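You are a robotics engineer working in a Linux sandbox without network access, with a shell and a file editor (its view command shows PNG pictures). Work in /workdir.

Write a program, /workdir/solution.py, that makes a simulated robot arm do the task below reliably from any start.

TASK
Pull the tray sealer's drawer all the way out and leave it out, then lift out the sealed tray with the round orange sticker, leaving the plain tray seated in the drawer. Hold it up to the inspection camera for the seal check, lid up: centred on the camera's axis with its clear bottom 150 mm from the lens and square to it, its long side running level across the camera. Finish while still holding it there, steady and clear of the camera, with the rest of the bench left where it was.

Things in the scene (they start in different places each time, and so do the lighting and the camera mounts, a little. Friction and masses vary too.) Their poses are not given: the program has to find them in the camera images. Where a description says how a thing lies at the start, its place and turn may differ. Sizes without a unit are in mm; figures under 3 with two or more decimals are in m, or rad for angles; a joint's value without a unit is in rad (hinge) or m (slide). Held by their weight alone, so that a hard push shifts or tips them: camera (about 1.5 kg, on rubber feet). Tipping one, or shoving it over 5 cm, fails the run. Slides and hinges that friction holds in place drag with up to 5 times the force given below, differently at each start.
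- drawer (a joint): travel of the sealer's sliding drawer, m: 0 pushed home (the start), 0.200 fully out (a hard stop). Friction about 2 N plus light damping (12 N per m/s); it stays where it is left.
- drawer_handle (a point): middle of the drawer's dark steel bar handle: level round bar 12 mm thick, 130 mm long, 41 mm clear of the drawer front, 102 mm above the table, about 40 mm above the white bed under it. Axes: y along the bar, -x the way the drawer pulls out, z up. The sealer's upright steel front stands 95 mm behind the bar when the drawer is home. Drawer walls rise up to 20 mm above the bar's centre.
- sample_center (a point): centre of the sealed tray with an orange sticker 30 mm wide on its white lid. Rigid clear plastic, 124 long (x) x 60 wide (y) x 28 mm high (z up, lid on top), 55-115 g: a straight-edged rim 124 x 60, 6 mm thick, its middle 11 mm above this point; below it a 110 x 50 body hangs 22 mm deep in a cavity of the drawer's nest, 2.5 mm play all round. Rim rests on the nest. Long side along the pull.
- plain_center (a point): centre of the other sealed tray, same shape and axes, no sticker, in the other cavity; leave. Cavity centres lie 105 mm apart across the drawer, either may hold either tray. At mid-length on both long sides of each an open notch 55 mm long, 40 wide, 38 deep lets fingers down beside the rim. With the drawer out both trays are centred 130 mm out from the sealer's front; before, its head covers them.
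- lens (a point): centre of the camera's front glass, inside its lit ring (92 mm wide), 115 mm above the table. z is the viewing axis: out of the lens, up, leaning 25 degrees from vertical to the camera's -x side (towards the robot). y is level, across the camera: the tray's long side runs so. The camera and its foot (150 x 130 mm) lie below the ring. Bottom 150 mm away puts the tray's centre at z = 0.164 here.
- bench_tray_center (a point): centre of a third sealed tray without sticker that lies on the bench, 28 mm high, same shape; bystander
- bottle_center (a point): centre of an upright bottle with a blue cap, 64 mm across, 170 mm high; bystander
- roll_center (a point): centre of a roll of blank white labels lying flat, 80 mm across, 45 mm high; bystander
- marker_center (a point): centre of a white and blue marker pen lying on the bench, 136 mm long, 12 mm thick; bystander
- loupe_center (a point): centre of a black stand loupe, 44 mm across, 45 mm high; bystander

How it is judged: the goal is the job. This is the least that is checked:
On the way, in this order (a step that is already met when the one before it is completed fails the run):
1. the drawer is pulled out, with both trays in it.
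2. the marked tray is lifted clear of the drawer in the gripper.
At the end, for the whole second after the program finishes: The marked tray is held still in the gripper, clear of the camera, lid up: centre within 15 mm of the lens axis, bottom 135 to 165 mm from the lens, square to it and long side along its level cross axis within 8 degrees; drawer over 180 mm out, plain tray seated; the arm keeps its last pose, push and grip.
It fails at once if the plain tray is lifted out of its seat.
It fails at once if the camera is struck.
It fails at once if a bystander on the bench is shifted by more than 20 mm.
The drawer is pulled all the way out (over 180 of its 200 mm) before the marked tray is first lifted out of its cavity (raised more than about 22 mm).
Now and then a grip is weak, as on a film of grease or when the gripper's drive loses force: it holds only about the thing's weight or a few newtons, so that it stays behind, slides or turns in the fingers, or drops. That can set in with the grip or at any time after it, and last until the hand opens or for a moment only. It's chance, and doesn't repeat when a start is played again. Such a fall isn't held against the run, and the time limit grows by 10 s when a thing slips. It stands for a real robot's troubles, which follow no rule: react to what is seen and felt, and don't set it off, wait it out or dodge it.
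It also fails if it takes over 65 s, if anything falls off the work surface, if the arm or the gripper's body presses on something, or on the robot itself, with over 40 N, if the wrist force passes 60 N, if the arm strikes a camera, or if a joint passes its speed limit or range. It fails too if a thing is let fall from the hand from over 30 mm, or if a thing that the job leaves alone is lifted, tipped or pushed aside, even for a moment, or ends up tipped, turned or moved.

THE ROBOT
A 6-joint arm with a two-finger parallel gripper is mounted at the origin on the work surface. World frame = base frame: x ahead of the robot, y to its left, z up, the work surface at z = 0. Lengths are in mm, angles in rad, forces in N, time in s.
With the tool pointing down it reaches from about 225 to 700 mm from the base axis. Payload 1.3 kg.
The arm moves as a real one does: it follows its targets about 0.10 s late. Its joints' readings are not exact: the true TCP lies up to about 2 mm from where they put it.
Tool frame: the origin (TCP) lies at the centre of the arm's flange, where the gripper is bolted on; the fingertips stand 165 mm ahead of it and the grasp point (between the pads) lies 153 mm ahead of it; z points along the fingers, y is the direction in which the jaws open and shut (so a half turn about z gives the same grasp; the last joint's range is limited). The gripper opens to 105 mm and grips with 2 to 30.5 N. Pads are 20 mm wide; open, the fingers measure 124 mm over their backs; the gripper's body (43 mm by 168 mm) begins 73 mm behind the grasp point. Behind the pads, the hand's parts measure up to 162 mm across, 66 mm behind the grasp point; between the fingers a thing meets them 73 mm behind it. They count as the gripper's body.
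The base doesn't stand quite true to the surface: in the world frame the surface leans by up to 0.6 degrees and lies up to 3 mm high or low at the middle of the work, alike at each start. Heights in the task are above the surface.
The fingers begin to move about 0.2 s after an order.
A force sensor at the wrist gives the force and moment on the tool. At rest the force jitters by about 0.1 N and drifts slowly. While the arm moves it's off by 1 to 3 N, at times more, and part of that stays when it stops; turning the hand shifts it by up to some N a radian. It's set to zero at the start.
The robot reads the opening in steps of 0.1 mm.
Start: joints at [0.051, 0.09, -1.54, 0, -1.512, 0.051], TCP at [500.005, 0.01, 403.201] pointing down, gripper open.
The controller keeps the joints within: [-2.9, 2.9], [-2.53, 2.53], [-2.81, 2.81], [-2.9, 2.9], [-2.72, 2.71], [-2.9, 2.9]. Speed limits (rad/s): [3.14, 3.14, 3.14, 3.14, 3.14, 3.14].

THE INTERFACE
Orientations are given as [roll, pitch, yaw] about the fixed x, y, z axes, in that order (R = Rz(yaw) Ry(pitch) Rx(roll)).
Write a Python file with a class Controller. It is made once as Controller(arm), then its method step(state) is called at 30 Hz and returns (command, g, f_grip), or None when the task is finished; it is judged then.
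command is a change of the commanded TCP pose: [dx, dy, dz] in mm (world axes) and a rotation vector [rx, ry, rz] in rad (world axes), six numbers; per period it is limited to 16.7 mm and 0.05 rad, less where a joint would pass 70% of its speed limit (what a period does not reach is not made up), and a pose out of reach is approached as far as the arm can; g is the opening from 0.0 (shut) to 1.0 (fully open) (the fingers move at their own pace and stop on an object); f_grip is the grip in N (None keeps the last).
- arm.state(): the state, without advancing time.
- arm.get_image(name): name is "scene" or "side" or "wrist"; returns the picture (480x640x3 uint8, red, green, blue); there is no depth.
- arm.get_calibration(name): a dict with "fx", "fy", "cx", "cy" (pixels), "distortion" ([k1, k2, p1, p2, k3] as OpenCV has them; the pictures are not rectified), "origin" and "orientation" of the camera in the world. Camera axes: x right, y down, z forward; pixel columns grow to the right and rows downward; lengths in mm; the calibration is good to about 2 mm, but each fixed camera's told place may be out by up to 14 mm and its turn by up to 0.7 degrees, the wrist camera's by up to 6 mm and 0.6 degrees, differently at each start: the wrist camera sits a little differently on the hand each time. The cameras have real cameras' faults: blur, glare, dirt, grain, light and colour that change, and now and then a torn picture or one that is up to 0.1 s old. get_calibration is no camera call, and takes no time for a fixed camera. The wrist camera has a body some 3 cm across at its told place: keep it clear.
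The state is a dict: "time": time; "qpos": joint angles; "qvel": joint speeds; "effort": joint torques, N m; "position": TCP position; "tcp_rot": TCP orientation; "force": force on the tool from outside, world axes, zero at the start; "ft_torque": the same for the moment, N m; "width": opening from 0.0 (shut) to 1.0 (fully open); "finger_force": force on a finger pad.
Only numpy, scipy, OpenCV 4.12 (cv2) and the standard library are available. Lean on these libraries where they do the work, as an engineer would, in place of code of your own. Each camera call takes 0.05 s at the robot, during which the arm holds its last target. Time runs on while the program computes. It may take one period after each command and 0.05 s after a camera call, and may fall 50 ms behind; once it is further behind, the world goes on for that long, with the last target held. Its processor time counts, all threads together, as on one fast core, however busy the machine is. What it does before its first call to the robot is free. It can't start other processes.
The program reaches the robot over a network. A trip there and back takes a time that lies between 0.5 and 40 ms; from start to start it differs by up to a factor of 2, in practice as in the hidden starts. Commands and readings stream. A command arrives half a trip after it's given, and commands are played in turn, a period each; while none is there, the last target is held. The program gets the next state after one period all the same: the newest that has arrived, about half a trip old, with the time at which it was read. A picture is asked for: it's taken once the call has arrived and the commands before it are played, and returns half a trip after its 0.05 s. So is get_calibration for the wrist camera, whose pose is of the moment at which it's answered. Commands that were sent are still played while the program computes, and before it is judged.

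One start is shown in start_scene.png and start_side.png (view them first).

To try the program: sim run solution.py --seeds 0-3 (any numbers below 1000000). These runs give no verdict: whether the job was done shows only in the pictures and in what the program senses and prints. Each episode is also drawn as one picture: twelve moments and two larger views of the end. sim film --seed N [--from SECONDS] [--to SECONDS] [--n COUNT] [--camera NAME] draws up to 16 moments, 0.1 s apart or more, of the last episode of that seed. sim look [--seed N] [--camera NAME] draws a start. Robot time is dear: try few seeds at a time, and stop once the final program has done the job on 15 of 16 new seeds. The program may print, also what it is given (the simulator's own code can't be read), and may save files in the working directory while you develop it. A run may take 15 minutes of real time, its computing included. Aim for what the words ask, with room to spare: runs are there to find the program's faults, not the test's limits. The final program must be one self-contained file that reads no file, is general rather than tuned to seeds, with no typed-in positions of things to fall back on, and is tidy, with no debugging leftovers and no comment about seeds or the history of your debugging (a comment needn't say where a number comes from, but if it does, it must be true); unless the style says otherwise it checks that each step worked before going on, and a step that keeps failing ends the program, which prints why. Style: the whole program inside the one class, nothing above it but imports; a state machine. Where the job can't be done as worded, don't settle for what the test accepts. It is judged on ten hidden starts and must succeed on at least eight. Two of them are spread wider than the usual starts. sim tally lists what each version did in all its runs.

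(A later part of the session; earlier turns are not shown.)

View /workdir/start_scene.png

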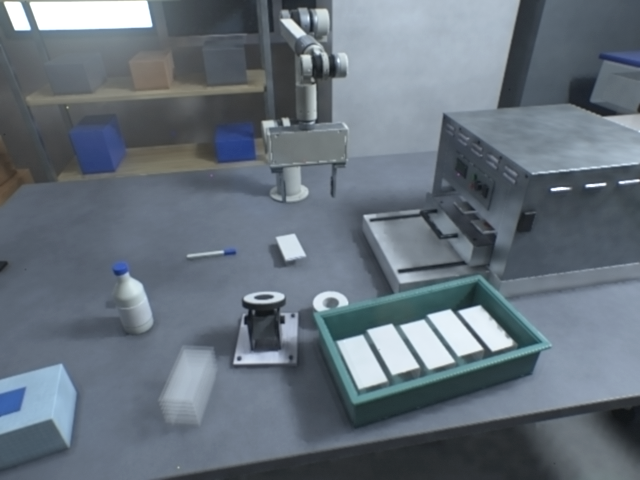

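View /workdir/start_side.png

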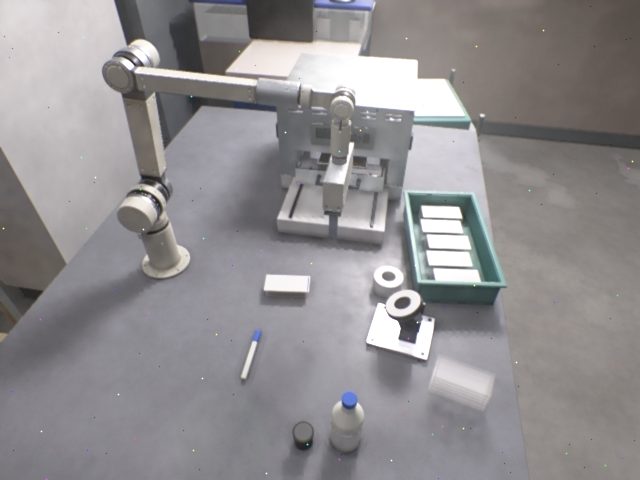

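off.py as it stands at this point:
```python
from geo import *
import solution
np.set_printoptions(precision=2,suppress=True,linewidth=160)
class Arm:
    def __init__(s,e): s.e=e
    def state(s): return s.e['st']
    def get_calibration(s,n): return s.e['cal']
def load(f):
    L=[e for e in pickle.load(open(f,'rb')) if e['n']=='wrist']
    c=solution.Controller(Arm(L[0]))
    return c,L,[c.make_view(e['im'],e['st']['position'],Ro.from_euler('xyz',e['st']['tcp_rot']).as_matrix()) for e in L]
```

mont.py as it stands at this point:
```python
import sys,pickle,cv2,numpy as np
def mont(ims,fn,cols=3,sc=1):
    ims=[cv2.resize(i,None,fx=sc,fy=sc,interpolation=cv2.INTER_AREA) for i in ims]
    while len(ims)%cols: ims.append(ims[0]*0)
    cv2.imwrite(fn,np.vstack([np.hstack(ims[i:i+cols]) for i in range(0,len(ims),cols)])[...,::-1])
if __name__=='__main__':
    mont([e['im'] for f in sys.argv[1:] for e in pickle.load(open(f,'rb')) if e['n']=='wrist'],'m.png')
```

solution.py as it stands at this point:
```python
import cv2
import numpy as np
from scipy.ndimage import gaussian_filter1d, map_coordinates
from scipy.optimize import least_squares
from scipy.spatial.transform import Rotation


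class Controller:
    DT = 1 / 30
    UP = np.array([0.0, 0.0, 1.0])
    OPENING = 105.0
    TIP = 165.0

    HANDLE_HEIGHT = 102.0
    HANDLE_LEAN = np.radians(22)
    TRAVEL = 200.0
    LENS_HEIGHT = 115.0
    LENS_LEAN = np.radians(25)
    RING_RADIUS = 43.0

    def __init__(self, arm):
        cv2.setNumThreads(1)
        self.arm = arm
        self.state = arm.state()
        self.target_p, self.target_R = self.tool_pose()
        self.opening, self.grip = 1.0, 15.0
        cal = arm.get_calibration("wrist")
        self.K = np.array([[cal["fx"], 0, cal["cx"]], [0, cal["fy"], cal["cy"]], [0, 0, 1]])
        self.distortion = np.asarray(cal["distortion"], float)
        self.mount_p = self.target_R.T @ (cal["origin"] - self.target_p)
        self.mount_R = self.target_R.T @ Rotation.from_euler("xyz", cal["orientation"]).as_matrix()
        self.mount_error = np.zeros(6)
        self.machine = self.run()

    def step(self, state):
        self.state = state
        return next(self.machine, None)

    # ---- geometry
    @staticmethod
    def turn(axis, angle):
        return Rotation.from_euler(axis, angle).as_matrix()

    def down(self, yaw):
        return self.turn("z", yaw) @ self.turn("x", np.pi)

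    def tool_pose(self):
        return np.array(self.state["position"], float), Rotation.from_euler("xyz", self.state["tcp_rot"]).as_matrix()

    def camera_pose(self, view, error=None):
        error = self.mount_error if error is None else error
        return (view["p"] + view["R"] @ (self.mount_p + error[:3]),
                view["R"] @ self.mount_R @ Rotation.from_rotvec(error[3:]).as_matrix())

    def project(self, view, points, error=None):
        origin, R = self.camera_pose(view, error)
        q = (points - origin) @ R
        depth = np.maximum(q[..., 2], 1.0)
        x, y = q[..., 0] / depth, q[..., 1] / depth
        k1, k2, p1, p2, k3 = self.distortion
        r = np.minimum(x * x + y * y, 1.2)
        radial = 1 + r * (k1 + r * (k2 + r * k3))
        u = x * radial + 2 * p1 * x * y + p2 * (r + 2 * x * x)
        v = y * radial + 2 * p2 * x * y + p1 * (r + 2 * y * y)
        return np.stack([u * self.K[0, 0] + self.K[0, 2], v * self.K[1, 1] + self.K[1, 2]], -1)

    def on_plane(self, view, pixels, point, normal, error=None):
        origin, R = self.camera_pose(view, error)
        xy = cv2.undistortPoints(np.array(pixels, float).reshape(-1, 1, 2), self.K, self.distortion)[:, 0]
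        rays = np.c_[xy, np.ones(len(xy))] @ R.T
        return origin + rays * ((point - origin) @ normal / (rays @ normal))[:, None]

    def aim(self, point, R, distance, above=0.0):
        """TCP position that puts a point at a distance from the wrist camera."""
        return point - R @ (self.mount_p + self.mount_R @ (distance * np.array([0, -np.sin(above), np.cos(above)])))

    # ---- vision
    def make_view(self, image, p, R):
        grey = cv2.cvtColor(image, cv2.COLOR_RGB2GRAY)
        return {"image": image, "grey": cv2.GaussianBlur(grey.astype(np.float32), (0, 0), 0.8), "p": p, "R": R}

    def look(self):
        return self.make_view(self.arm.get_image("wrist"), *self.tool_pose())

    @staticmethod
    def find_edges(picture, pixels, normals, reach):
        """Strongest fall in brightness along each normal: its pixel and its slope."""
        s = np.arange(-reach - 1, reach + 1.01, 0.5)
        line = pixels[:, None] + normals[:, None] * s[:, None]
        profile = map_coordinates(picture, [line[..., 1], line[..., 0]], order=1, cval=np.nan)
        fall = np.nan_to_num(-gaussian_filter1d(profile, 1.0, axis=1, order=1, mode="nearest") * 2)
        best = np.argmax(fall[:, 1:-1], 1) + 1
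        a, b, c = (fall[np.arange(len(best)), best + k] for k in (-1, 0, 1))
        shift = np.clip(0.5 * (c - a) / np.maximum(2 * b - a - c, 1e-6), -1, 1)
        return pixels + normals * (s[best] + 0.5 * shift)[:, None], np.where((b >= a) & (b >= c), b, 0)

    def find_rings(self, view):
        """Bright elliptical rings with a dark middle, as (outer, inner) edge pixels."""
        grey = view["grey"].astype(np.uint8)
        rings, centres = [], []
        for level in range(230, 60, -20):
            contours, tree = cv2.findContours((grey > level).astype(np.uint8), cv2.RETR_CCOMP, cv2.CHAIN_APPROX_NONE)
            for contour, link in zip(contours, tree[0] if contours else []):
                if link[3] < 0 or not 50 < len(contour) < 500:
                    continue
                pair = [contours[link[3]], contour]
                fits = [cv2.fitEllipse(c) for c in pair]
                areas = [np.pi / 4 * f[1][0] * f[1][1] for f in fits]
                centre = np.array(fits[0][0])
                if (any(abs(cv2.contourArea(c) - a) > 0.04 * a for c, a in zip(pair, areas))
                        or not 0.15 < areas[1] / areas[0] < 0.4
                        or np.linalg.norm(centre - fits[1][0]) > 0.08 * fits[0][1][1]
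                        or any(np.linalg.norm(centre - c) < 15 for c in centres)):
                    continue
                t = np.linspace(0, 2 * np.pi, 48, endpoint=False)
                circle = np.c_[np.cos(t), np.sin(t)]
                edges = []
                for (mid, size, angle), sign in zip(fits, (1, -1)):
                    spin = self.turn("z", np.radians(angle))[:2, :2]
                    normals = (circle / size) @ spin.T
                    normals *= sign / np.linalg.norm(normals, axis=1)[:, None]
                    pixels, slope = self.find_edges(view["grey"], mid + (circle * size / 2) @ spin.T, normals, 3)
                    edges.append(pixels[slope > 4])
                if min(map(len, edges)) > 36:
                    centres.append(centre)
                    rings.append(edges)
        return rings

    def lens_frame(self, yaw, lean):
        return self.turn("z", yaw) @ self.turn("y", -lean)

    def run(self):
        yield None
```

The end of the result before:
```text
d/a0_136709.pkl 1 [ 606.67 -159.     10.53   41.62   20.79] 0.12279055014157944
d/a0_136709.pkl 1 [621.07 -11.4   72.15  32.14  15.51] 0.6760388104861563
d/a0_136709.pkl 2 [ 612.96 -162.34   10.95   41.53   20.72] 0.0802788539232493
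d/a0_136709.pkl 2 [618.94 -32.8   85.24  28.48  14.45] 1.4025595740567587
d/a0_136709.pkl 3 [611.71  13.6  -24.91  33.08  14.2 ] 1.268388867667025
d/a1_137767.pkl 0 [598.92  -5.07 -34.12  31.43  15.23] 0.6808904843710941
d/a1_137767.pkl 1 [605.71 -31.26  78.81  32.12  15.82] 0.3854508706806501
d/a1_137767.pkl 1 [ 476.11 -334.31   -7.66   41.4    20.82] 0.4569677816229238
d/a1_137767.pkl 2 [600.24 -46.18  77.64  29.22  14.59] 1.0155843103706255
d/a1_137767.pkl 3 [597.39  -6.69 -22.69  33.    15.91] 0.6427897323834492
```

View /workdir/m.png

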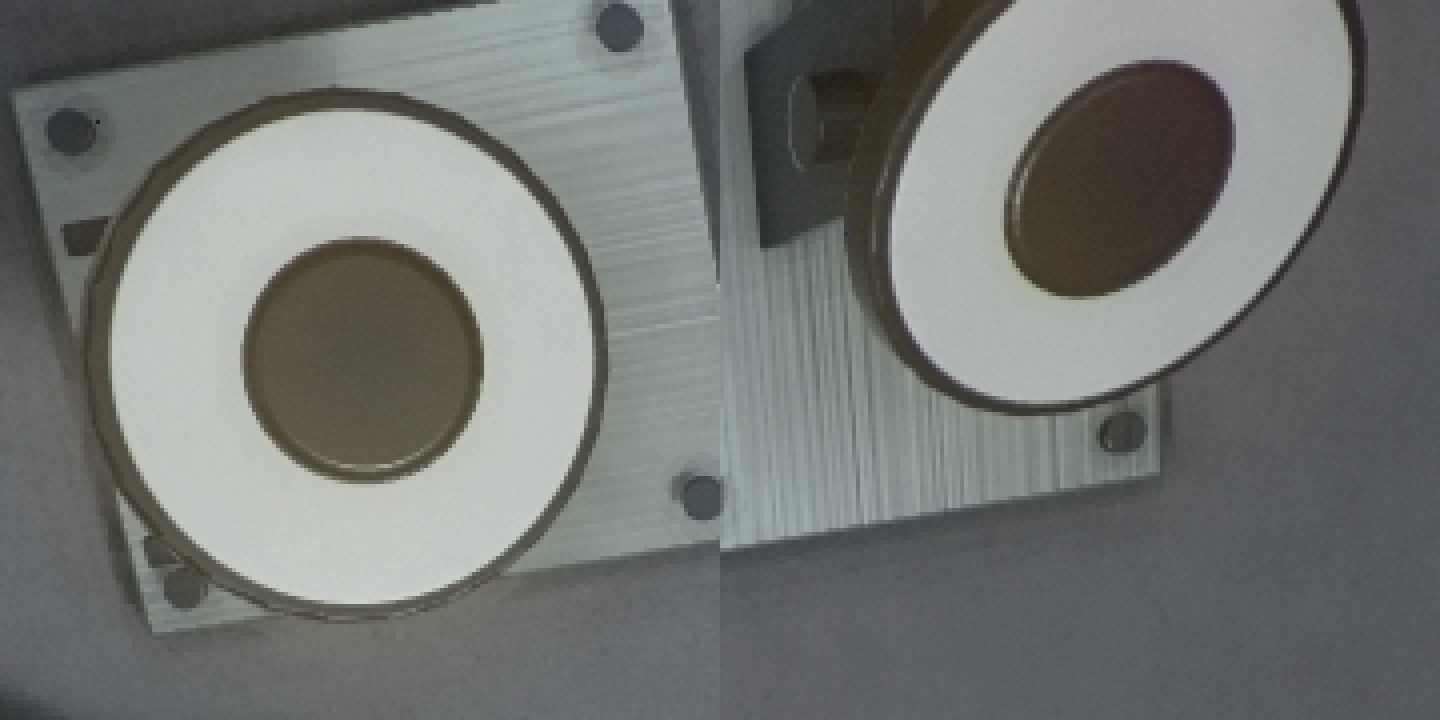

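```bash
cd /workdir; python3 - <<'E'
s=open('solution.py').read()
s=s[:s.index('    def run(self):')]
s=s.replace("RING_RADIUS = 43.0","RING_RADII = (41.5, 20.8)").replace("np.radians(22)","np.radians(18)")
s+='''
    def ring_misfit(self, view, ring, centre, axis, radii, error=None):
        return np.concatenate([np.linalg.norm(self.on_plane(view, edge, centre, axis, error) - centre, axis=1) - radius
                               for edge, radius in zip(ring, radii)])

    def spot_lens(self, view):
        """The ring that has the lit ring's size and lean at the lens's height: (edges, centre, yaw)."""
        best, best_cost = None, 1.2
        for ring in self.find_rings(view):
            def misfit(x):
                axis = self.lens_frame(x[3], self.LENS_LEAN)[:, 2]
                return self.ring_misfit(view, ring, x[:3], axis, self.RING_RADII)
            start = self.on_plane(view, ring[0], self.LENS_HEIGHT * self.UP, self.UP).mean(0)
            fit = least_squares(misfit, np.r_[start, np.arctan2(start[1], start[0]) / 2], max_nfev=20)
            cost = np.sqrt(np.mean(fit.fun ** 2))
            if cost < best_cost and abs(fit.x[2] - self.LENS_HEIGHT) < 25:
                best, best_cost = (ring, fit.x[:3], fit.x[3]), cost
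        return best

    def adjust_lens(self, sightings):
        """Fit the lens's pose and the wrist camera's mounting error to all views of the ring."""
        _, (_, centre, yaw) = sightings[-1]
        prior = np.r_[centre[:2], self.LENS_HEIGHT, yaw, self.LENS_LEAN, self.RING_RADII, np.zeros(6)]
        spread = np.r_[50, 50, 2.0, 1.0, 0.008, 0.3, 0.3, [3.0] * 3, [0.005] * 3]

        def misfit(z):
            x = prior + z[:13] * spread
            axis = self.lens_frame(x[3], x[4])[:, 2]
            wobbles = z[13:].reshape(-1, 3)
            return np.concatenate([z] + [self.ring_misfit(view, seen[0], x[:3] + 0.6 * wobble, axis, x[5:7], x[7:]) / 0.4
                                         for (view, seen), wobble in zip(sightings, wobbles)])
        fit = least_squares(misfit, np.zeros(13 + 3 * len(sightings)), loss="soft_l1", f_scale=2.0, max_nfev=15)
        x = prior + fit.x[:13] * spread
        self.lens_p, self.lens_R, self.mount_error = x[:3], self.lens_frame(x[3], x[4]), x[7:]
        print("lens", x[:3].round(1), np.degrees(x[3:5]).round(1), x[5:10].round(2), np.degrees(x[10:]).round(2), fit.x[13:].round(1), np.std(fit.fun[len(fit.x):]) * .4)

    def match_outline(self, view, sides, centre, half, yaws):
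        """Search a level square about centre for straight sides (start, end, direction of darkening)."""
        cell = 2.0
        axis = np.arange(-half, half + 1, cell)
        grid = np.dstack([*np.meshgrid(axis + centre[0], axis + centre[1]), np.full((len(axis),) * 2, centre[2])])
        pixels = self.project(view, grid).astype(np.float32)
        flat = cv2.remap(np.log(view["grey"] + 15), pixels, None, cv2.INTER_LINEAR, borderValue=np.nan)
        flat = cv2.GaussianBlur(flat, (3, 3), 0.7)
        gx, gy = (np.nan_to_num(cv2.Sobel(flat, cv2.CV_32F, *d, scale=-1 / 8)) for d in ((1, 0), (0, 1)))
        size = np.hypot(gx, gy) + 0.04
        gx, gy = gx / size, gy / size
        pad, n = 45, len(axis)
        gx, gy = np.pad(gx, pad), np.pad(gy, pad)
        best = (-1, None, None)
        for yaw in yaws:
            spin = self.turn("z", yaw)[:2, :2]
            total, count = np.zeros((n, n), np.float32), 0
            for start, end, normal in sides:
                nx, ny = (spin @ normal).astype(np.float32)
                response = nx * gx + ny * gy
                for point in np.linspace(start, end, int(np.linalg.norm(np.subtract(end, start)) / 8) + 2):
                    i, j = np.rint(spin @ point / cell).astype(int) + pad
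                    total += response[j:j + n, i:i + n]
                    count += 1
            _, score, _, (i, j) = cv2.minMaxLoc(total / count)
            if score > best[0]:
                best = (score, grid[j, i], yaw)
        return best

    def fit_edges(self, view, model, start, spread, reaches):
        """Refine the parameters of model(x) -> (edge points, directions of darkening); also the share that fits."""
        z = np.zeros(len(start))
        for reach in reaches:
            points, outward = model(start + z * spread)
            pixels = self.project(view, points)
            normals = self.project(view, points + outward[0]) - pixels
            along = self.project(view, points + outward[1]) - pixels
            along /= np.linalg.norm(along, axis=1)[:, None]
            normals -= along * np.sum(normals * along, 1)[:, None]
            normals /= np.linalg.norm(normals, axis=1)[:, None]
            found, slope = self.find_edges(view["grey"], pixels, normals, reach)
            seen = slope > 1.5

            def misfit(z):
                gap = np.sum((self.project(view, model(start + z * spread)[0]) - found) * normals, 1)
                return np.r_[gap[seen], 0.5 * z]
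            fit = least_squares(misfit, z, loss="cauchy", f_scale=1.0, max_nfev=12)
            z = fit.x
        return start + z * spread, np.sum(np.abs(fit.fun[:-len(z)]) < 1.5) / len(points)

    def find_handle(self, view, near, half, yaws):
        """Middle and yaw of the handle, found as a dark U: the bar and its two posts."""
        rods = [((0, -56), (0, 56)), ((12, -65), (36, -65)), ((12, 65), (36, 65))]
        sides = []
        for start, end in np.array(rods, float):
            across = np.array([start[1] - end[1], end[0] - start[0]]) / np.linalg.norm(end - start)
            sides += [(start + 6.3 * k * across, end + 6.3 * k * across, -k * across) for k in (1, -1)]
        score, centre, yaw = self.match_outline(view, sides, near, half, yaws)
        local = np.concatenate([np.linspace((*a, 0), (*b, 0), n) for (a, b), n in zip(rods, (30, 8, 8))])
        axes = np.repeat([(0, 1, 0), (1, 0, 0)], (30, 16), axis=0)
        eye = self.camera_pose(view)[0]

        def model(x):
            R = self.turn("z", x[3])
            core, along = x[:3] + local @ R.T, axes @ R.T
            side = np.cross(along, core - eye)
            side /= np.linalg.norm(side, axis=1)[:, None]
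            return np.r_[core + 6 * side, core - 6 * side], (np.r_[-side, side], np.r_[along, along])
        x, share = self.fit_edges(view, model, np.r_[centre, yaw], np.array([5, 5, 1.0, 0.05]), (4, 2))
        print("handle", round(score, 2), round(share, 2), x[:3].round(1), np.degrees(x[3]).round(2))
        return (x[:3], x[3]) if score > 0.3 and share > 0.5 else None

    # ---- motion
    def send(self, p, R):
        command = np.r_[p - self.target_p, Rotation.from_matrix(R @ self.target_R.T).as_rotvec()]
        self.target_p, self.target_R = p, R
        return command, self.opening, self.grip

    def wait(self, seconds):
        for _ in range(round(seconds / self.DT)):
            yield np.zeros(6), self.opening, self.grip

    def settle(self):
        yield from self.wait(0.2)
        for _ in range(20):
            if np.abs(self.state["qvel"]).max() < 0.015:
                break
            yield from self.wait(self.DT)
        yield from self.wait(0.1)

    def move(self, p, R=None, speed=280.0, stop=None):
        """Smooth straight move; False if stop() cut it short."""
        p0, R0 = self.target_p, self.target_R
        spin = np.zeros(3) if R is None else Rotation.from_matrix(R @ R0.T).as_rotvec()
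        length, angle = np.linalg.norm(p - p0), np.linalg.norm(spin)
        seconds = max(np.pi / 2 * length / speed, np.pi / 2 * angle / 1.4, np.sqrt(length / 200), np.sqrt(angle), 0.2)
        for u in np.linspace(0, np.pi, int(seconds / self.DT) + 2)[1:]:
            if stop is not None and stop():
                return False
            s = (1 - np.cos(u)) / 2
            yield self.send(p0 + s * (p - p0), Rotation.from_rotvec(s * spin).as_matrix() @ R0)
        return True

    def look_from(self, p, R):
        yield from self.move(p, R)
        yield from self.settle()
        return self.look()

    def width(self):
        return self.state["width"] * self.OPENING

    def set_fingers(self, width, grip=None):
        self.opening, self.grip = width / self.OPENING, grip or self.grip
        yield from self.wait(0.35)
        for _ in range(25):
            before = self.width()
            yield from self.wait(0.1)
            if abs(self.width() - before) < 0.15:
                break

    def handle_grasp(self, yaw):
        return self.turn("z", yaw) @ self.turn("y", -self.HANDLE_LEAN) @ self.down(-np.pi / 2)

    def run(self):
        R = self.down(0)
        view = yield from self.look_from(np.array([520., -230, 480]), R)
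        seen = self.spot_lens(view)
        S = [(view, seen)]
        _, c, yaw = seen
        for R in (self.turn("z", yaw) @ self.turn("y", -0.3) @ self.down(-np.pi / 2), self.turn("z", yaw) @ self.turn("x", -0.25) @ self.down(-np.pi / 4), self.turn("z", yaw) @ self.turn("x", 0.3) @ self.down(np.pi/4)):
            view = yield from self.look_from(self.aim(c, R, 280, 0.05), R)
            seen = self.spot_lens(view)
            print(self.state['time'], self.state['qpos'].round(2), seen[1:])
            S.append((view, seen))
            self.adjust_lens(S)
        view = yield from self.look_from(np.array([450., 110, 450]), self.turn("x", 0.42) @ self.down(0))
        p, yaw = self.find_handle(view, np.array([450, 290, 102.]), 220, np.radians(np.arange(55, 126, 3)))
        R = self.handle_grasp(yaw)
        view = yield from self.look_from(self.aim(p, R, 260, 0.08), R)
        p, yaw = self.find_handle(view, p, 110, yaw + np.radians([-2, 0, 2]))
        R = self.handle_grasp(yaw)
        self.opening = 42 / 105
        yield from self.move(p - R[:, 2] * (149 + 45), R)
        yield from self.move(p - R[:, 2] * 149, R, 100)
        yield from self.settle()
        self.look()
        f0 = self.state["force"].copy()
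        yield from self.set_fingers(0, 20)
        F = self.turn("z", yaw)
        print(self.state['time'], self.width(), (self.state["force"] - f0) @ F)
        start = self.target_p
        for k in range(200):
            d = (start - self.target_p) @ F[:, 0]
            f = (self.state["force"] - f0) @ F
            if k % 5 == 0 or d > 195: print(k, round(d, 1), ((self.state['position'] - start) @ F).round(1), f.round(1), round(self.width(), 1))
            if d > 208 or f[0] > 25: break
            v = min(0.3 * k + .3, 3.5, max(0.5, (190 - d) * 0.15))
            yield self.send(self.target_p + F @ np.r_[-v, 0.015 * (f[1:] - np.clip(f[1:], -3, 3))], R)
        yield from self.move(self.target_p + F[:, 0] * 2)
        yield from self.set_fingers(40)
        yield from self.move(self.target_p - R[:, 2] * 60)
        self.opening = 1.0
        p = p - 200 * F[:, 0]
        view = yield from self.look_from(self.aim(p, R, 260, 0.08), R)
        self.find_handle(view, p, 110, yaw + np.radians([-2, 0, 2]))
        R = self.down(yaw + np.pi)
        c = p + F[:, 0] * 165
        view = yield from self.look_from(c - F[:, 0] * 20 + self.UP * 290, R)
        self.find_handle(view, p, 110, yaw + np.radians([-2, 0, 2]))
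        for k in (-1, 1):
            view = yield from self.look_from(c + F[:, 1] * 52.5 * k + self.UP * 215, R)
        print(self.state['time'], self.state['qpos'].round(2))
'''
open('solution.py','w').write(s)
E
cat > dbg_tail.py <<'E'

import pickle, os
_Base = Controller
class Controller(_Base):
    def __init__(s, arm):
        s._log = []
        s._key = str(int(arm.get_calibration('scene')['origin'][0] * 100))
        super().__init__(arm)
        s._first = dict(n='wrist', im=np.zeros((480,640,3),'u1'), cal=arm.get_calibration('wrist'), st=arm.state())
        s._log.append(s._first)
        s._tr = []
    def look(s):
        v = super().look()
        s._log.append(dict(n='wrist', im=v['image'], cal=s._first['cal'], st=s.state, err=s.mount_error.copy()))
        return v
    def step(s, st):
        s._tr.append(np.r_[st['time'], st['position'], st['force'], st['width']*105, st['finger_force'], st['qpos']])
        try:
            r = super().step(st)
        except Exception:
            import traceback; print(traceback.format_exc()); r = None
        if r is None:
            for n in ('scene','side'): s._log.append(dict(n=n, im=s.arm.get_image(n), cal=s.arm.get_calibration(n), st=st))
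            s._log[0]['tr'] = np.array(s._tr); s._log[0]['vars']={k:v for k,v in vars(s).items() if isinstance(v,(np.ndarray,float))}
            pickle.dump(s._log, open(f'd/r_{s._key}.pkl', 'wb')); print('key', s._key)
        return r
E
cat > go.sh <<'E'
cat solution.py dbg_tail.py > dbg.py; sim run dbg.py --seeds $1
E
python3 - <<'E'
from off import *
for f in sorted(glob.glob('d/a*')):
    c,L,V=load(f)
    import time
    for i in (4,5):
        t=time.time();c.find_handle(V[i], np.array([450, 290, 102.]), 220, np.radians(np.arange(55, 126, 3)));print(time.time()-t)
    print([ (s:=c.spot_lens(v)) and s[1:] for v in V])
E
```

```text
handle 0.71 0.99 [464.  288.4 103.3] 95.99
0.09806966781616211
handle 0.63 0.63 [469.3 298.2 102.1] 94.79
0.08879303932189941
[None, (array([ 606.63, -158.9 ,  115.75]), np.float64(0.18384593939956378)), (array([ 612.97, -162.33,  114.96]), np.float64(0.19066118889688422)), None, None, None]
handle 0.82 1.0 [405.2 293.   98.7] 83.8
0.08016562461853027
handle 0.72 0.68 [407.9 298.1 101.4] 83.72
0.08629822731018066
[None, (array([ 475.96, -334.61,  114.53]), np.float64(-0.13252645203402752)), None, None, None, None]
```

```bash
cd /workdir; sh go.sh 1-2; python3 mont.py d/r_*
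```

View /workdir/m.png

```text
seed 1: ran (25.74 s, 0.41 s of it while the program computed)
  peaks (forces smoothed over 0.04 s; joint_speed as a share of its limit): {'wrist_N': 13.19, 'joint_speed': 0.62}
  printed:
    3.7417 [-0.31  0.1  -1.56  0.15 -1.23  1.05] (array([ 611.7911337 , -162.21365067,  116.12514696]), np.float64(0.18212838869313439))
    lens [ 608.3 -164.3  115.1] [10.1 24.9] [41.57 20.76  1.14  2.99 -0.27] [0.08 0.18 0.06] [-0.2  0.1  0.2  0.2 -0.1 -0.2] 0.07671295832481384
    5.2167 [-0.08  0.32 -1.31 -0.24 -1.45  0.55] (array([ 608.97364135, -162.62854477,  115.30922381]), np.float64(0.178525688242828))
    lens [ 608.5 -164.1  113.4] [10.3 25. ] [41.67 20.83  1.17  3.69  0.66] [ 0.11  0.14 -0.04] [-0.3 -0.5  0.2 -0.1 -0.4 -0.3  0.4  1.  -0. ] 0.11457211438604385
    7.55 [-0.4   0.8  -0.64  0.26 -1.87 -1.32] (array([ 609.0509356 , -164.65082676,  114.2033787 ]), np.float64(0.17071757574592564))
    lens [ 608.8 -164.2  113.1] [10.1 25.1] [41.65 20.84  1.06  3.68  1.05] [0.17 0.11 0.01] [-0.3 -0.3  0.3 -0.1 -0.6 -0.3  0.4  1.  -0.1  0.1 -0.1 -0.2] 0.12864110284954697
    handle 0.72 0.99 [466.2 284.8 100.6] 95.98
    handle 0.8 0.99 [465.8 284.8 100.2] 96.05
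    13.925 11.550399771559109 [-5.03562294 -0.08310132  1.07455958]
    0 0.0 [-0.5 -0.3  0.9] [-5.  -0.1  1.1] 11.6
    5 4.5 [-0.8 -0.3  0.8] [-2.2  0.2  2.2] 11.6
    10 16.5 [-4.2 -0.3  0.5] [ 9.5 -1.2  0.4] 11.6
    15 33.8 [-18.3  -0.3   0.4] [ 9.4 -2.4 -0.5] 11.6
    20 51.3 [-36.   -0.3   0.4] [ 9.4 -1.7 -0.2] 11.6
    25 68.8 [-53.6  -0.4   0.3] [ 9.4 -1.7  0.1] 11.6
    30 86.3 [-71.1  -0.5   0.3] [ 8.7 -1.1  0.5] 11.6
    35 103.8 [-88.6  -0.5   0.2] [ 8.5 -1.   1.2] 11.6
    40 121.3 [-1.061e+02 -6.000e-01  1.000e-01] [ 9.4 -1.1  0.4] 11.6
    45 138.8 [-1.236e+02 -6.000e-01  1.000e-01] [ 8.4 -0.9  1.7] 11.6
    50 156.3 [-141.    -0.7   -0. ] [ 9.  -0.2  1. ] 11.6
    55 173.2 [-1.584e+02 -6.000e-01 -1.000e-01] [ 9.7 -1.3 -0.9] 11.6
    60 182.6 [-1.733e+02 -4.000e-01 -1.000e-01] [ 7.7 -2.9 -1.7] 11.6
    65 186.7 [-1.803e+02 -2.000e-01 -1.000e-01] [ 7.2 -4.2 -3.5] 11.6
    70 189.2 [-1.834e+02 -1.000e-01 -1.000e-01] [ 8.1 -5.6 -4.2] 11.6
    75 191.7 [-1.858e+02  0.000e+00 -1.000e-01] [ 7.6 -6.6 -5. ] 11.6
    80 194.2 [-1.883e+02  0.000e+00 -1.000e-01] [ 8.1 -6.3 -4.1] 11.6
    82 195.2 [-1.893e+02 -0.000e+00 -1.000e-01] [ 8.2 -5.8 -3.5] 11.6
    83 195.7 [-1.897e+02 -0.000e+00 -1.000e-01] [ 7.8 -5.7 -3.1] 11.6
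    84 196.2 [-1.902e+02 -1.000e-01 -1.000e-01] [ 8.2 -5.2 -3.2] 11.6
    85 196.7 [-1.907e+02 -1.000e-01 -1.000e-01] [ 8.  -5.3 -3.1] 11.6
    86 197.2 [-1.912e+02 -1.000e-01 -1.000e-01] [ 7.9 -5.  -3. ] 11.6
    87 197.7 [-1.917e+02 -1.000e-01 -1.000e-01] [ 7.9 -4.8 -3.1] 11.6
    88 198.2 [-1.922e+02 -1.000e-01 -1.000e-01] [ 8.2 -5.  -3.1] 11.6
    89 198.7 [-1.927e+02 -1.000e-01 -1.000e-01] [ 8.  -5.1 -2.8] 11.6
    90 199.2 [-1.932e+02 -2.000e-01 -1.000e-01] [ 8.  -4.8 -2.8] 11.6
    91 199.7 [-1.937e+02 -2.000e-01 -1.000e-01] [ 7.9 -4.7 -2.5] 11.6
    92 200.2 [-1.941e+02 -2.000e-01 -1.000e-01] [ 7.9 -4.3 -2.5] 11.6
    93 200.7 [-194.6   -0.2   -0.2] [ 7.9 -4.2 -2.4] 11.6
    94 201.2 [-195.1   -0.2   -0.2] [ 7.8 -4.2 -2.2] 11.6
    95 201.7 [-195.6   -0.2   -0.2] [ 7.9 -4.2 -2.5] 11.6
    96 202.2 [-196.1   -0.2   -0.2] [ 8.4 -4.1 -2.1] 11.6
    97 202.7 [-196.6   -0.2   -0.2] [ 8.3 -4.2 -2. ] 11.6
    98 203.2 [-197.1   -0.2   -0.2] [ 8.6 -4.1 -2.5] 11.6
    99 203.7 [-197.6   -0.3   -0.2] [ 8.4 -3.9 -2.5] 11.6
    100 204.2 [-198.1   -0.3   -0.2] [ 7.8 -3.7 -2.2] 11.6
    101 204.7 [-198.6   -0.3   -0.2] [ 7.7 -3.9 -2.2] 11.6
    102 205.2 [-199.1   -0.3   -0.2] [ 8.  -3.7 -2.4] 11.6
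    103 205.7 [-199.6   -0.3   -0.2] [ 7.8 -4.1 -2.2] 11.6
    104 206.2 [-2.001e+02 -3.000e-01 -2.000e-01] [ 7.7 -3.9 -2.3] 11.6
    105 206.7 [-2.006e+02 -3.000e-01 -2.000e-01] [ 7.9 -3.7 -2.2] 11.6
    106 207.2 [-2.011e+02 -3.000e-01 -2.000e-01] [ 7.9 -3.9 -1.6] 11.6
    107 207.7 [-2.015e+02 -3.000e-01 -2.000e-01] [ 7.8 -3.9 -1.8] 11.6
    108 208.2 [-2.02e+02 -3.00e-01 -2.00e-01] [ 7.8 -3.8 -1.7] 11.6
    handle 0.57 0.54 [477.2  94.6 103.5] 96.9
    handle 0.46 0.67 [537.6 143.1  41.7] 96.32
    24.1917 [ 0.58  0.08 -1.73 -0.   -1.33  2.05]
    key 136709
seed 2: ran (26.76 s, 0.32 s of it while the program computed)
  peaks (forces smoothed over 0.04 s; joint_speed as a share of its limit): {'wrist_N': 22.68, 'joint_speed': 0.64}
  printed:
    4.0083 [-0.68 -0.03 -1.68  0.17 -1.23  0.97] (array([ 477.8894834 , -332.70649425,  113.03525035]), np.float64(-0.10903933233075827))
    lens [ 478.4 -334.2  114.9] [-6.9 25. ] [41.31 20.79  0.56 -0.59 -0.14] [ 0.12 -0.12 -0.05] [-0.1  0.1  0.6  0.1 -0.1 -0.6] 0.4421147256096191
    5.4667 [-0.42  0.17 -1.48 -0.24 -1.42  0.51] (array([ 478.24143533, -333.87552672,  113.32251352]), np.float64(-0.12489080983079834))
    lens [ 478.4 -334.2  114.5] [-7.  25.1] [41.31 20.75  0.63 -0.4   0.2 ] [ 0.12 -0.12 -0.02] [ 0.1 -0.1  0.8  0.  -0.2 -0.5 -0.1  0.2 -0.4] 0.3838927121649104
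    7.8 [-0.76  0.64 -0.88  0.25 -1.8  -1.39] (array([ 478.30580719, -337.55877391,  112.66974469]), np.float64(-0.12237915212528051))
    lens [ 479.4 -335.5  112.2] [-7.1 25.1] [41.58 20.88  2.33 -1.07  0.74] [ 0.13 -0.05 -0.03] [ 0.2  1.1  0.3 -0.3 -0.3 -0.2 -0.   0.2  0.   0.1 -1.  -0.4] 0.3490239016481664
    handle 0.82 1.0 [408.2 294.7  98.2] 83.82
    handle 0.82 1.0 [407.4 294.4  98.5] 83.82
    15.0417 11.550399771559109 [-5.86417743 -0.2789858   3.72331592]
    0 0.0 [-0.4 -0.3  0.9] [-5.9 -0.3  3.7] 11.6
    5 4.5 [-0.5 -0.4  0.9] [-2.1 -0.2  4.7] 11.6
    10 16.5 [-5.8 -0.2  0.7] [ 7.  -1.9 -0.3] 11.6
    15 33.8 [-20.5  -0.3   0.6] [ 5.8 -2.4 -1. ] 11.6
    20 51.3 [-38.2  -0.4   0.6] [ 5.7 -3.2 -0.8] 11.6
    25 68.8 [-55.9  -0.5   0.6] [ 5.9 -3.1 -1.1] 11.6
    30 86.3 [-73.4  -0.7   0.5] [ 5.4 -3.8 -1.6] 11.6
    35 103.8 [-91.   -0.8   0.5] [ 5.5 -4.4 -2.3] 11.6
    40 121.3 [-108.6   -1.     0.4] [ 5.4 -4.6 -2.4] 11.6
    45 138.8 [-126.1   -1.1    0.4] [ 5.1 -4.4 -2.3] 11.6
    50 156.3 [-143.6   -1.3    0.3] [ 5.5 -4.2 -3. ] 11.6
    55 173.2 [-161.2   -1.4    0.3] [ 5.2 -4.6 -2.5] 11.6
    60 182.6 [-175.8   -1.6    0.2] [ 3.9 -4.2 -2.1] 11.6
    65 186.7 [-182.7   -1.7    0.2] [ 4.5 -3.7 -2.4] 11.6
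    70 189.2 [-185.7   -1.7    0.2] [ 4.9 -3.9 -2.1] 11.6
    75 191.7 [-188.1   -1.8    0.2] [ 4.8 -4.1 -2.2] 11.6
    80 194.2 [-190.6   -1.8    0.2] [ 4.1 -4.1 -2.1] 11.6
    82 195.2 [-191.6   -1.8    0.2] [ 4.4 -3.6 -1.9] 11.6
    83 195.7 [-192.1   -1.8    0.2] [ 4.8 -3.6 -1.7] 11.6
    84 196.2 [-192.6   -1.9    0.2] [ 4.7 -3.6 -1.6] 11.6
    85 196.7 [-193.1   -1.9    0.2] [ 4.6 -3.6 -1.9] 11.6
    86 197.2 [-193.6   -1.9    0.2] [ 4.5 -3.4 -1.5] 11.6
    87 197.7 [-194.1   -1.9    0.2] [ 4.5 -3.5 -1.8] 11.6
    88 198.2 [-194.6   -1.9    0.2] [ 4.4 -3.4 -1.5] 11.6
    89 198.7 [-195.1   -1.9    0.2] [ 4.5 -3.5 -1.6] 11.6
    90 199.2 [-195.6   -1.9    0.2] [ 4.1 -3.4 -1.6] 11.6
    91 199.7 [-196.1   -1.9    0.2] [ 4.7 -3.7 -1.5] 11.6
    92 200.2 [-196.6   -1.9    0.2] [ 4.9 -3.5 -1.7] 11.6
    93 200.7 [-197.1   -1.9    0.2] [ 4.8 -3.6 -1.6] 11.6
    94 201.2 [-197.6   -1.9    0.2] [ 4.5 -3.9 -1.5] 11.6
    95 201.7 [-198.1   -1.9    0.2] [ 4.6 -3.7 -1.5] 11.6
    96 202.2 [-198.6   -1.9    0.2] [ 5.1 -3.9 -1.3] 11.6
    97 202.7 [-199.1   -1.9    0.2] [ 5.  -3.7 -1.4] 11.6
    98 203.2 [-199.6   -2.     0.2] [ 5.  -3.6 -1.3] 11.6
    99 203.7 [-2.001e+02 -2.000e+00  1.000e-01] [ 4.8 -3.8 -1.7] 11.6
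    100 204.2 [-2.006e+02 -2.000e+00  1.000e-01] [ 4.9 -3.4 -1.5] 11.6
    101 204.7 [-2.011e+02 -2.000e+00  1.000e-01] [ 5.  -3.5 -1.3] 11.6
    102 205.2 [-2.014e+02 -2.000e+00  1.000e-01] [ 7.7 -3.9 -2.4] 11.6
    103 205.7 [-2.015e+02 -2.000e+00  1.000e-01] [ 9.8 -4.1 -3.8] 11.6
    104 206.2 [-201.7   -1.9    0. ] [11.5 -4.7 -4.7] 11.6
    105 206.7 [-201.8   -1.9   -0. ] [12.8 -5.  -4.9] 11.6
    106 207.2 [-2.019e+02 -1.900e+00 -1.000e-01] [14.7 -5.4 -5.6] 11.6
    107 207.7 [-2.021e+02 -1.900e+00 -1.000e-01] [16.  -5.6 -6.2] 11.6
    108 208.2 [-2.022e+02 -1.900e+00 -1.000e-01] [17.8 -6.1 -6.7] 11.6
    handle 0.52 0.63 [389.3 108.7  98. ] 83.87
    handle 0.46 0.67 [387.3  95.6  97.8] 84.03
    25.2833 [ 0.7  -0.05 -1.87 -0.   -1.32  2.38]
    key 137767
seed 1 drawn, picture: /workdir/pics/film_5_1.png
seed 2 drawn, picture: /workdir/pics/film_5_2.png
2 run
```

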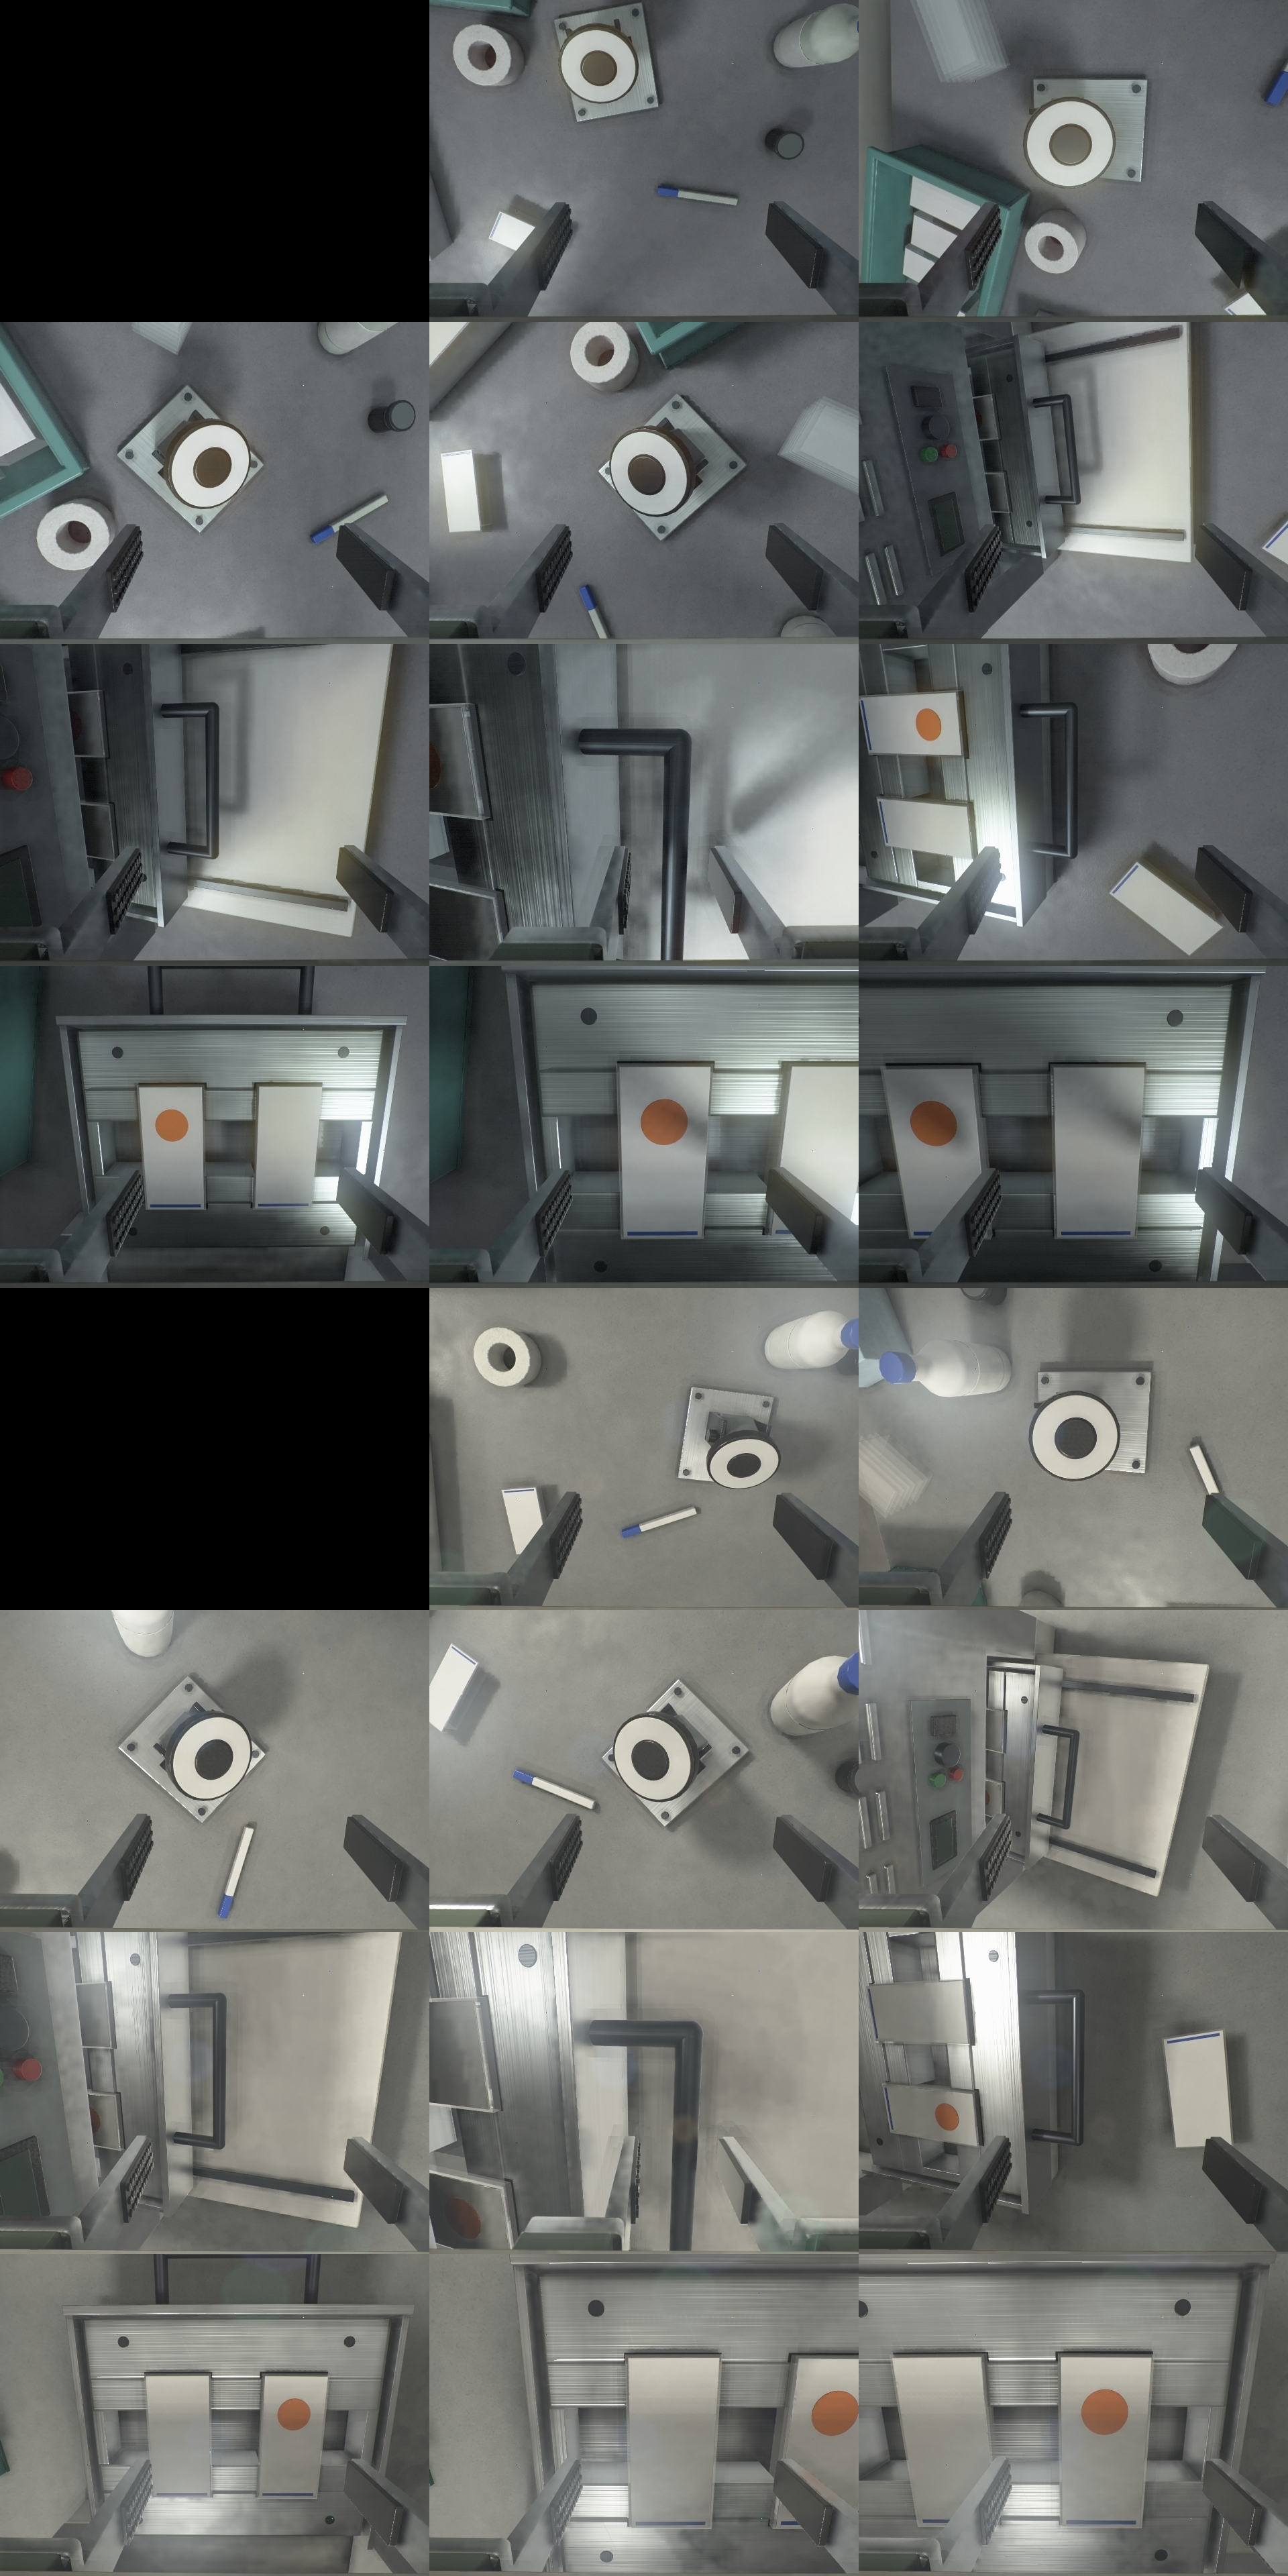

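```bash
cd /workdir; python3 - <<'E'
from off import *
ims=[]
for f,(p,yaw) in zip(sorted(glob.glob('d/r_*')),[([465.8,284.8,100.2],96.05),([407.4,294.4,98.5],83.82)]):
    c,L,V=load(f); c.mount_error=L[-1]['err']
    F=c.turn('z',np.radians(yaw)); o=np.array(p)-200*F[:,0]
    A=0;b=0;px=[]
    for v in V[-4:]:
        h=cv2.cvtColor(v['image'],cv2.COLOR_RGB2HSV);m=((h[...,0]<20)&(h[...,1]>120)).astype('u1')
        cs=max(cv2.findContours(m,0,1)[0],key=cv2.contourArea)
        if cv2.contourArea(cs)<500: continue
        e=cv2.fitEllipse(cs);print(e,h[int(e[0][1]),int(e[0][0])])
        org=c.camera_pose(v)[0];d=c.on_plane(v,[e[0]],0*c.UP,c.UP)[0]-org;d/=np.linalg.norm(d);M=np.eye(3)-np.outer(d,d);A=A+M;b=b+M@org
    s=np.linalg.solve(A,b);print('sticker',s,(s-o)@F)
    for v in V[-3:]:
        X,Y=np.meshgrid(np.arange(-80,80,.25),np.arange(-60,120,.25))
        P=s+Y[...,None]*F[:,0]-X[...,None]*F[:,1]
        im=cv2.remap(v['image'],c.project(v,P).astype('f4'),None,cv2.INTER_CUBIC)
        im[::40,::8]=255;im[::8,::40]=255
        ims.append(im)
mont(ims,'m.png')
E
```

View /workdir/m.png

```text
((103.97254180908203, 120.11315155029297), (34.67330551147461, 45.516639709472656), 164.27427673339844) [ 12 163 171]
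((255.79678344726562, 237.3042755126953), (44.32419967651367, 46.29057312011719), 117.87810516357422) [ 12 156 165]
((349.22161865234375, 232.39341735839844), (63.686309814453125, 65.16260528564453), 70.35314178466797) [ 10 145 127]
((111.49484252929688, 234.5849609375), (60.258052825927734, 68.33367156982422), 129.02545166015625) [ 10 151  93]
sticker [525.61 230.61 112.04] [139.81 -53.76  11.84]
((131.48228454589844, 275.48291015625), (27.792564392089844, 38.59721374511719), 149.83612060546875) [ 11 142 126]
((437.70294189453125, 238.30572509765625), (41.69993209838867, 44.731971740722656), 56.19810485839844) [ 11 137 145]
((604.3783569335938, 236.53335571289062), (58.73033905029297, 69.89799499511719), 54.25416946411133) [ 11 141 148]
((367.8509216308594, 230.88771057128906), (52.825138092041016, 66.15045166015625), 103.6202163696289) [ 10 136 148]
sticker [349.   239.55 110.43] [139.18  52.16  11.93]
```

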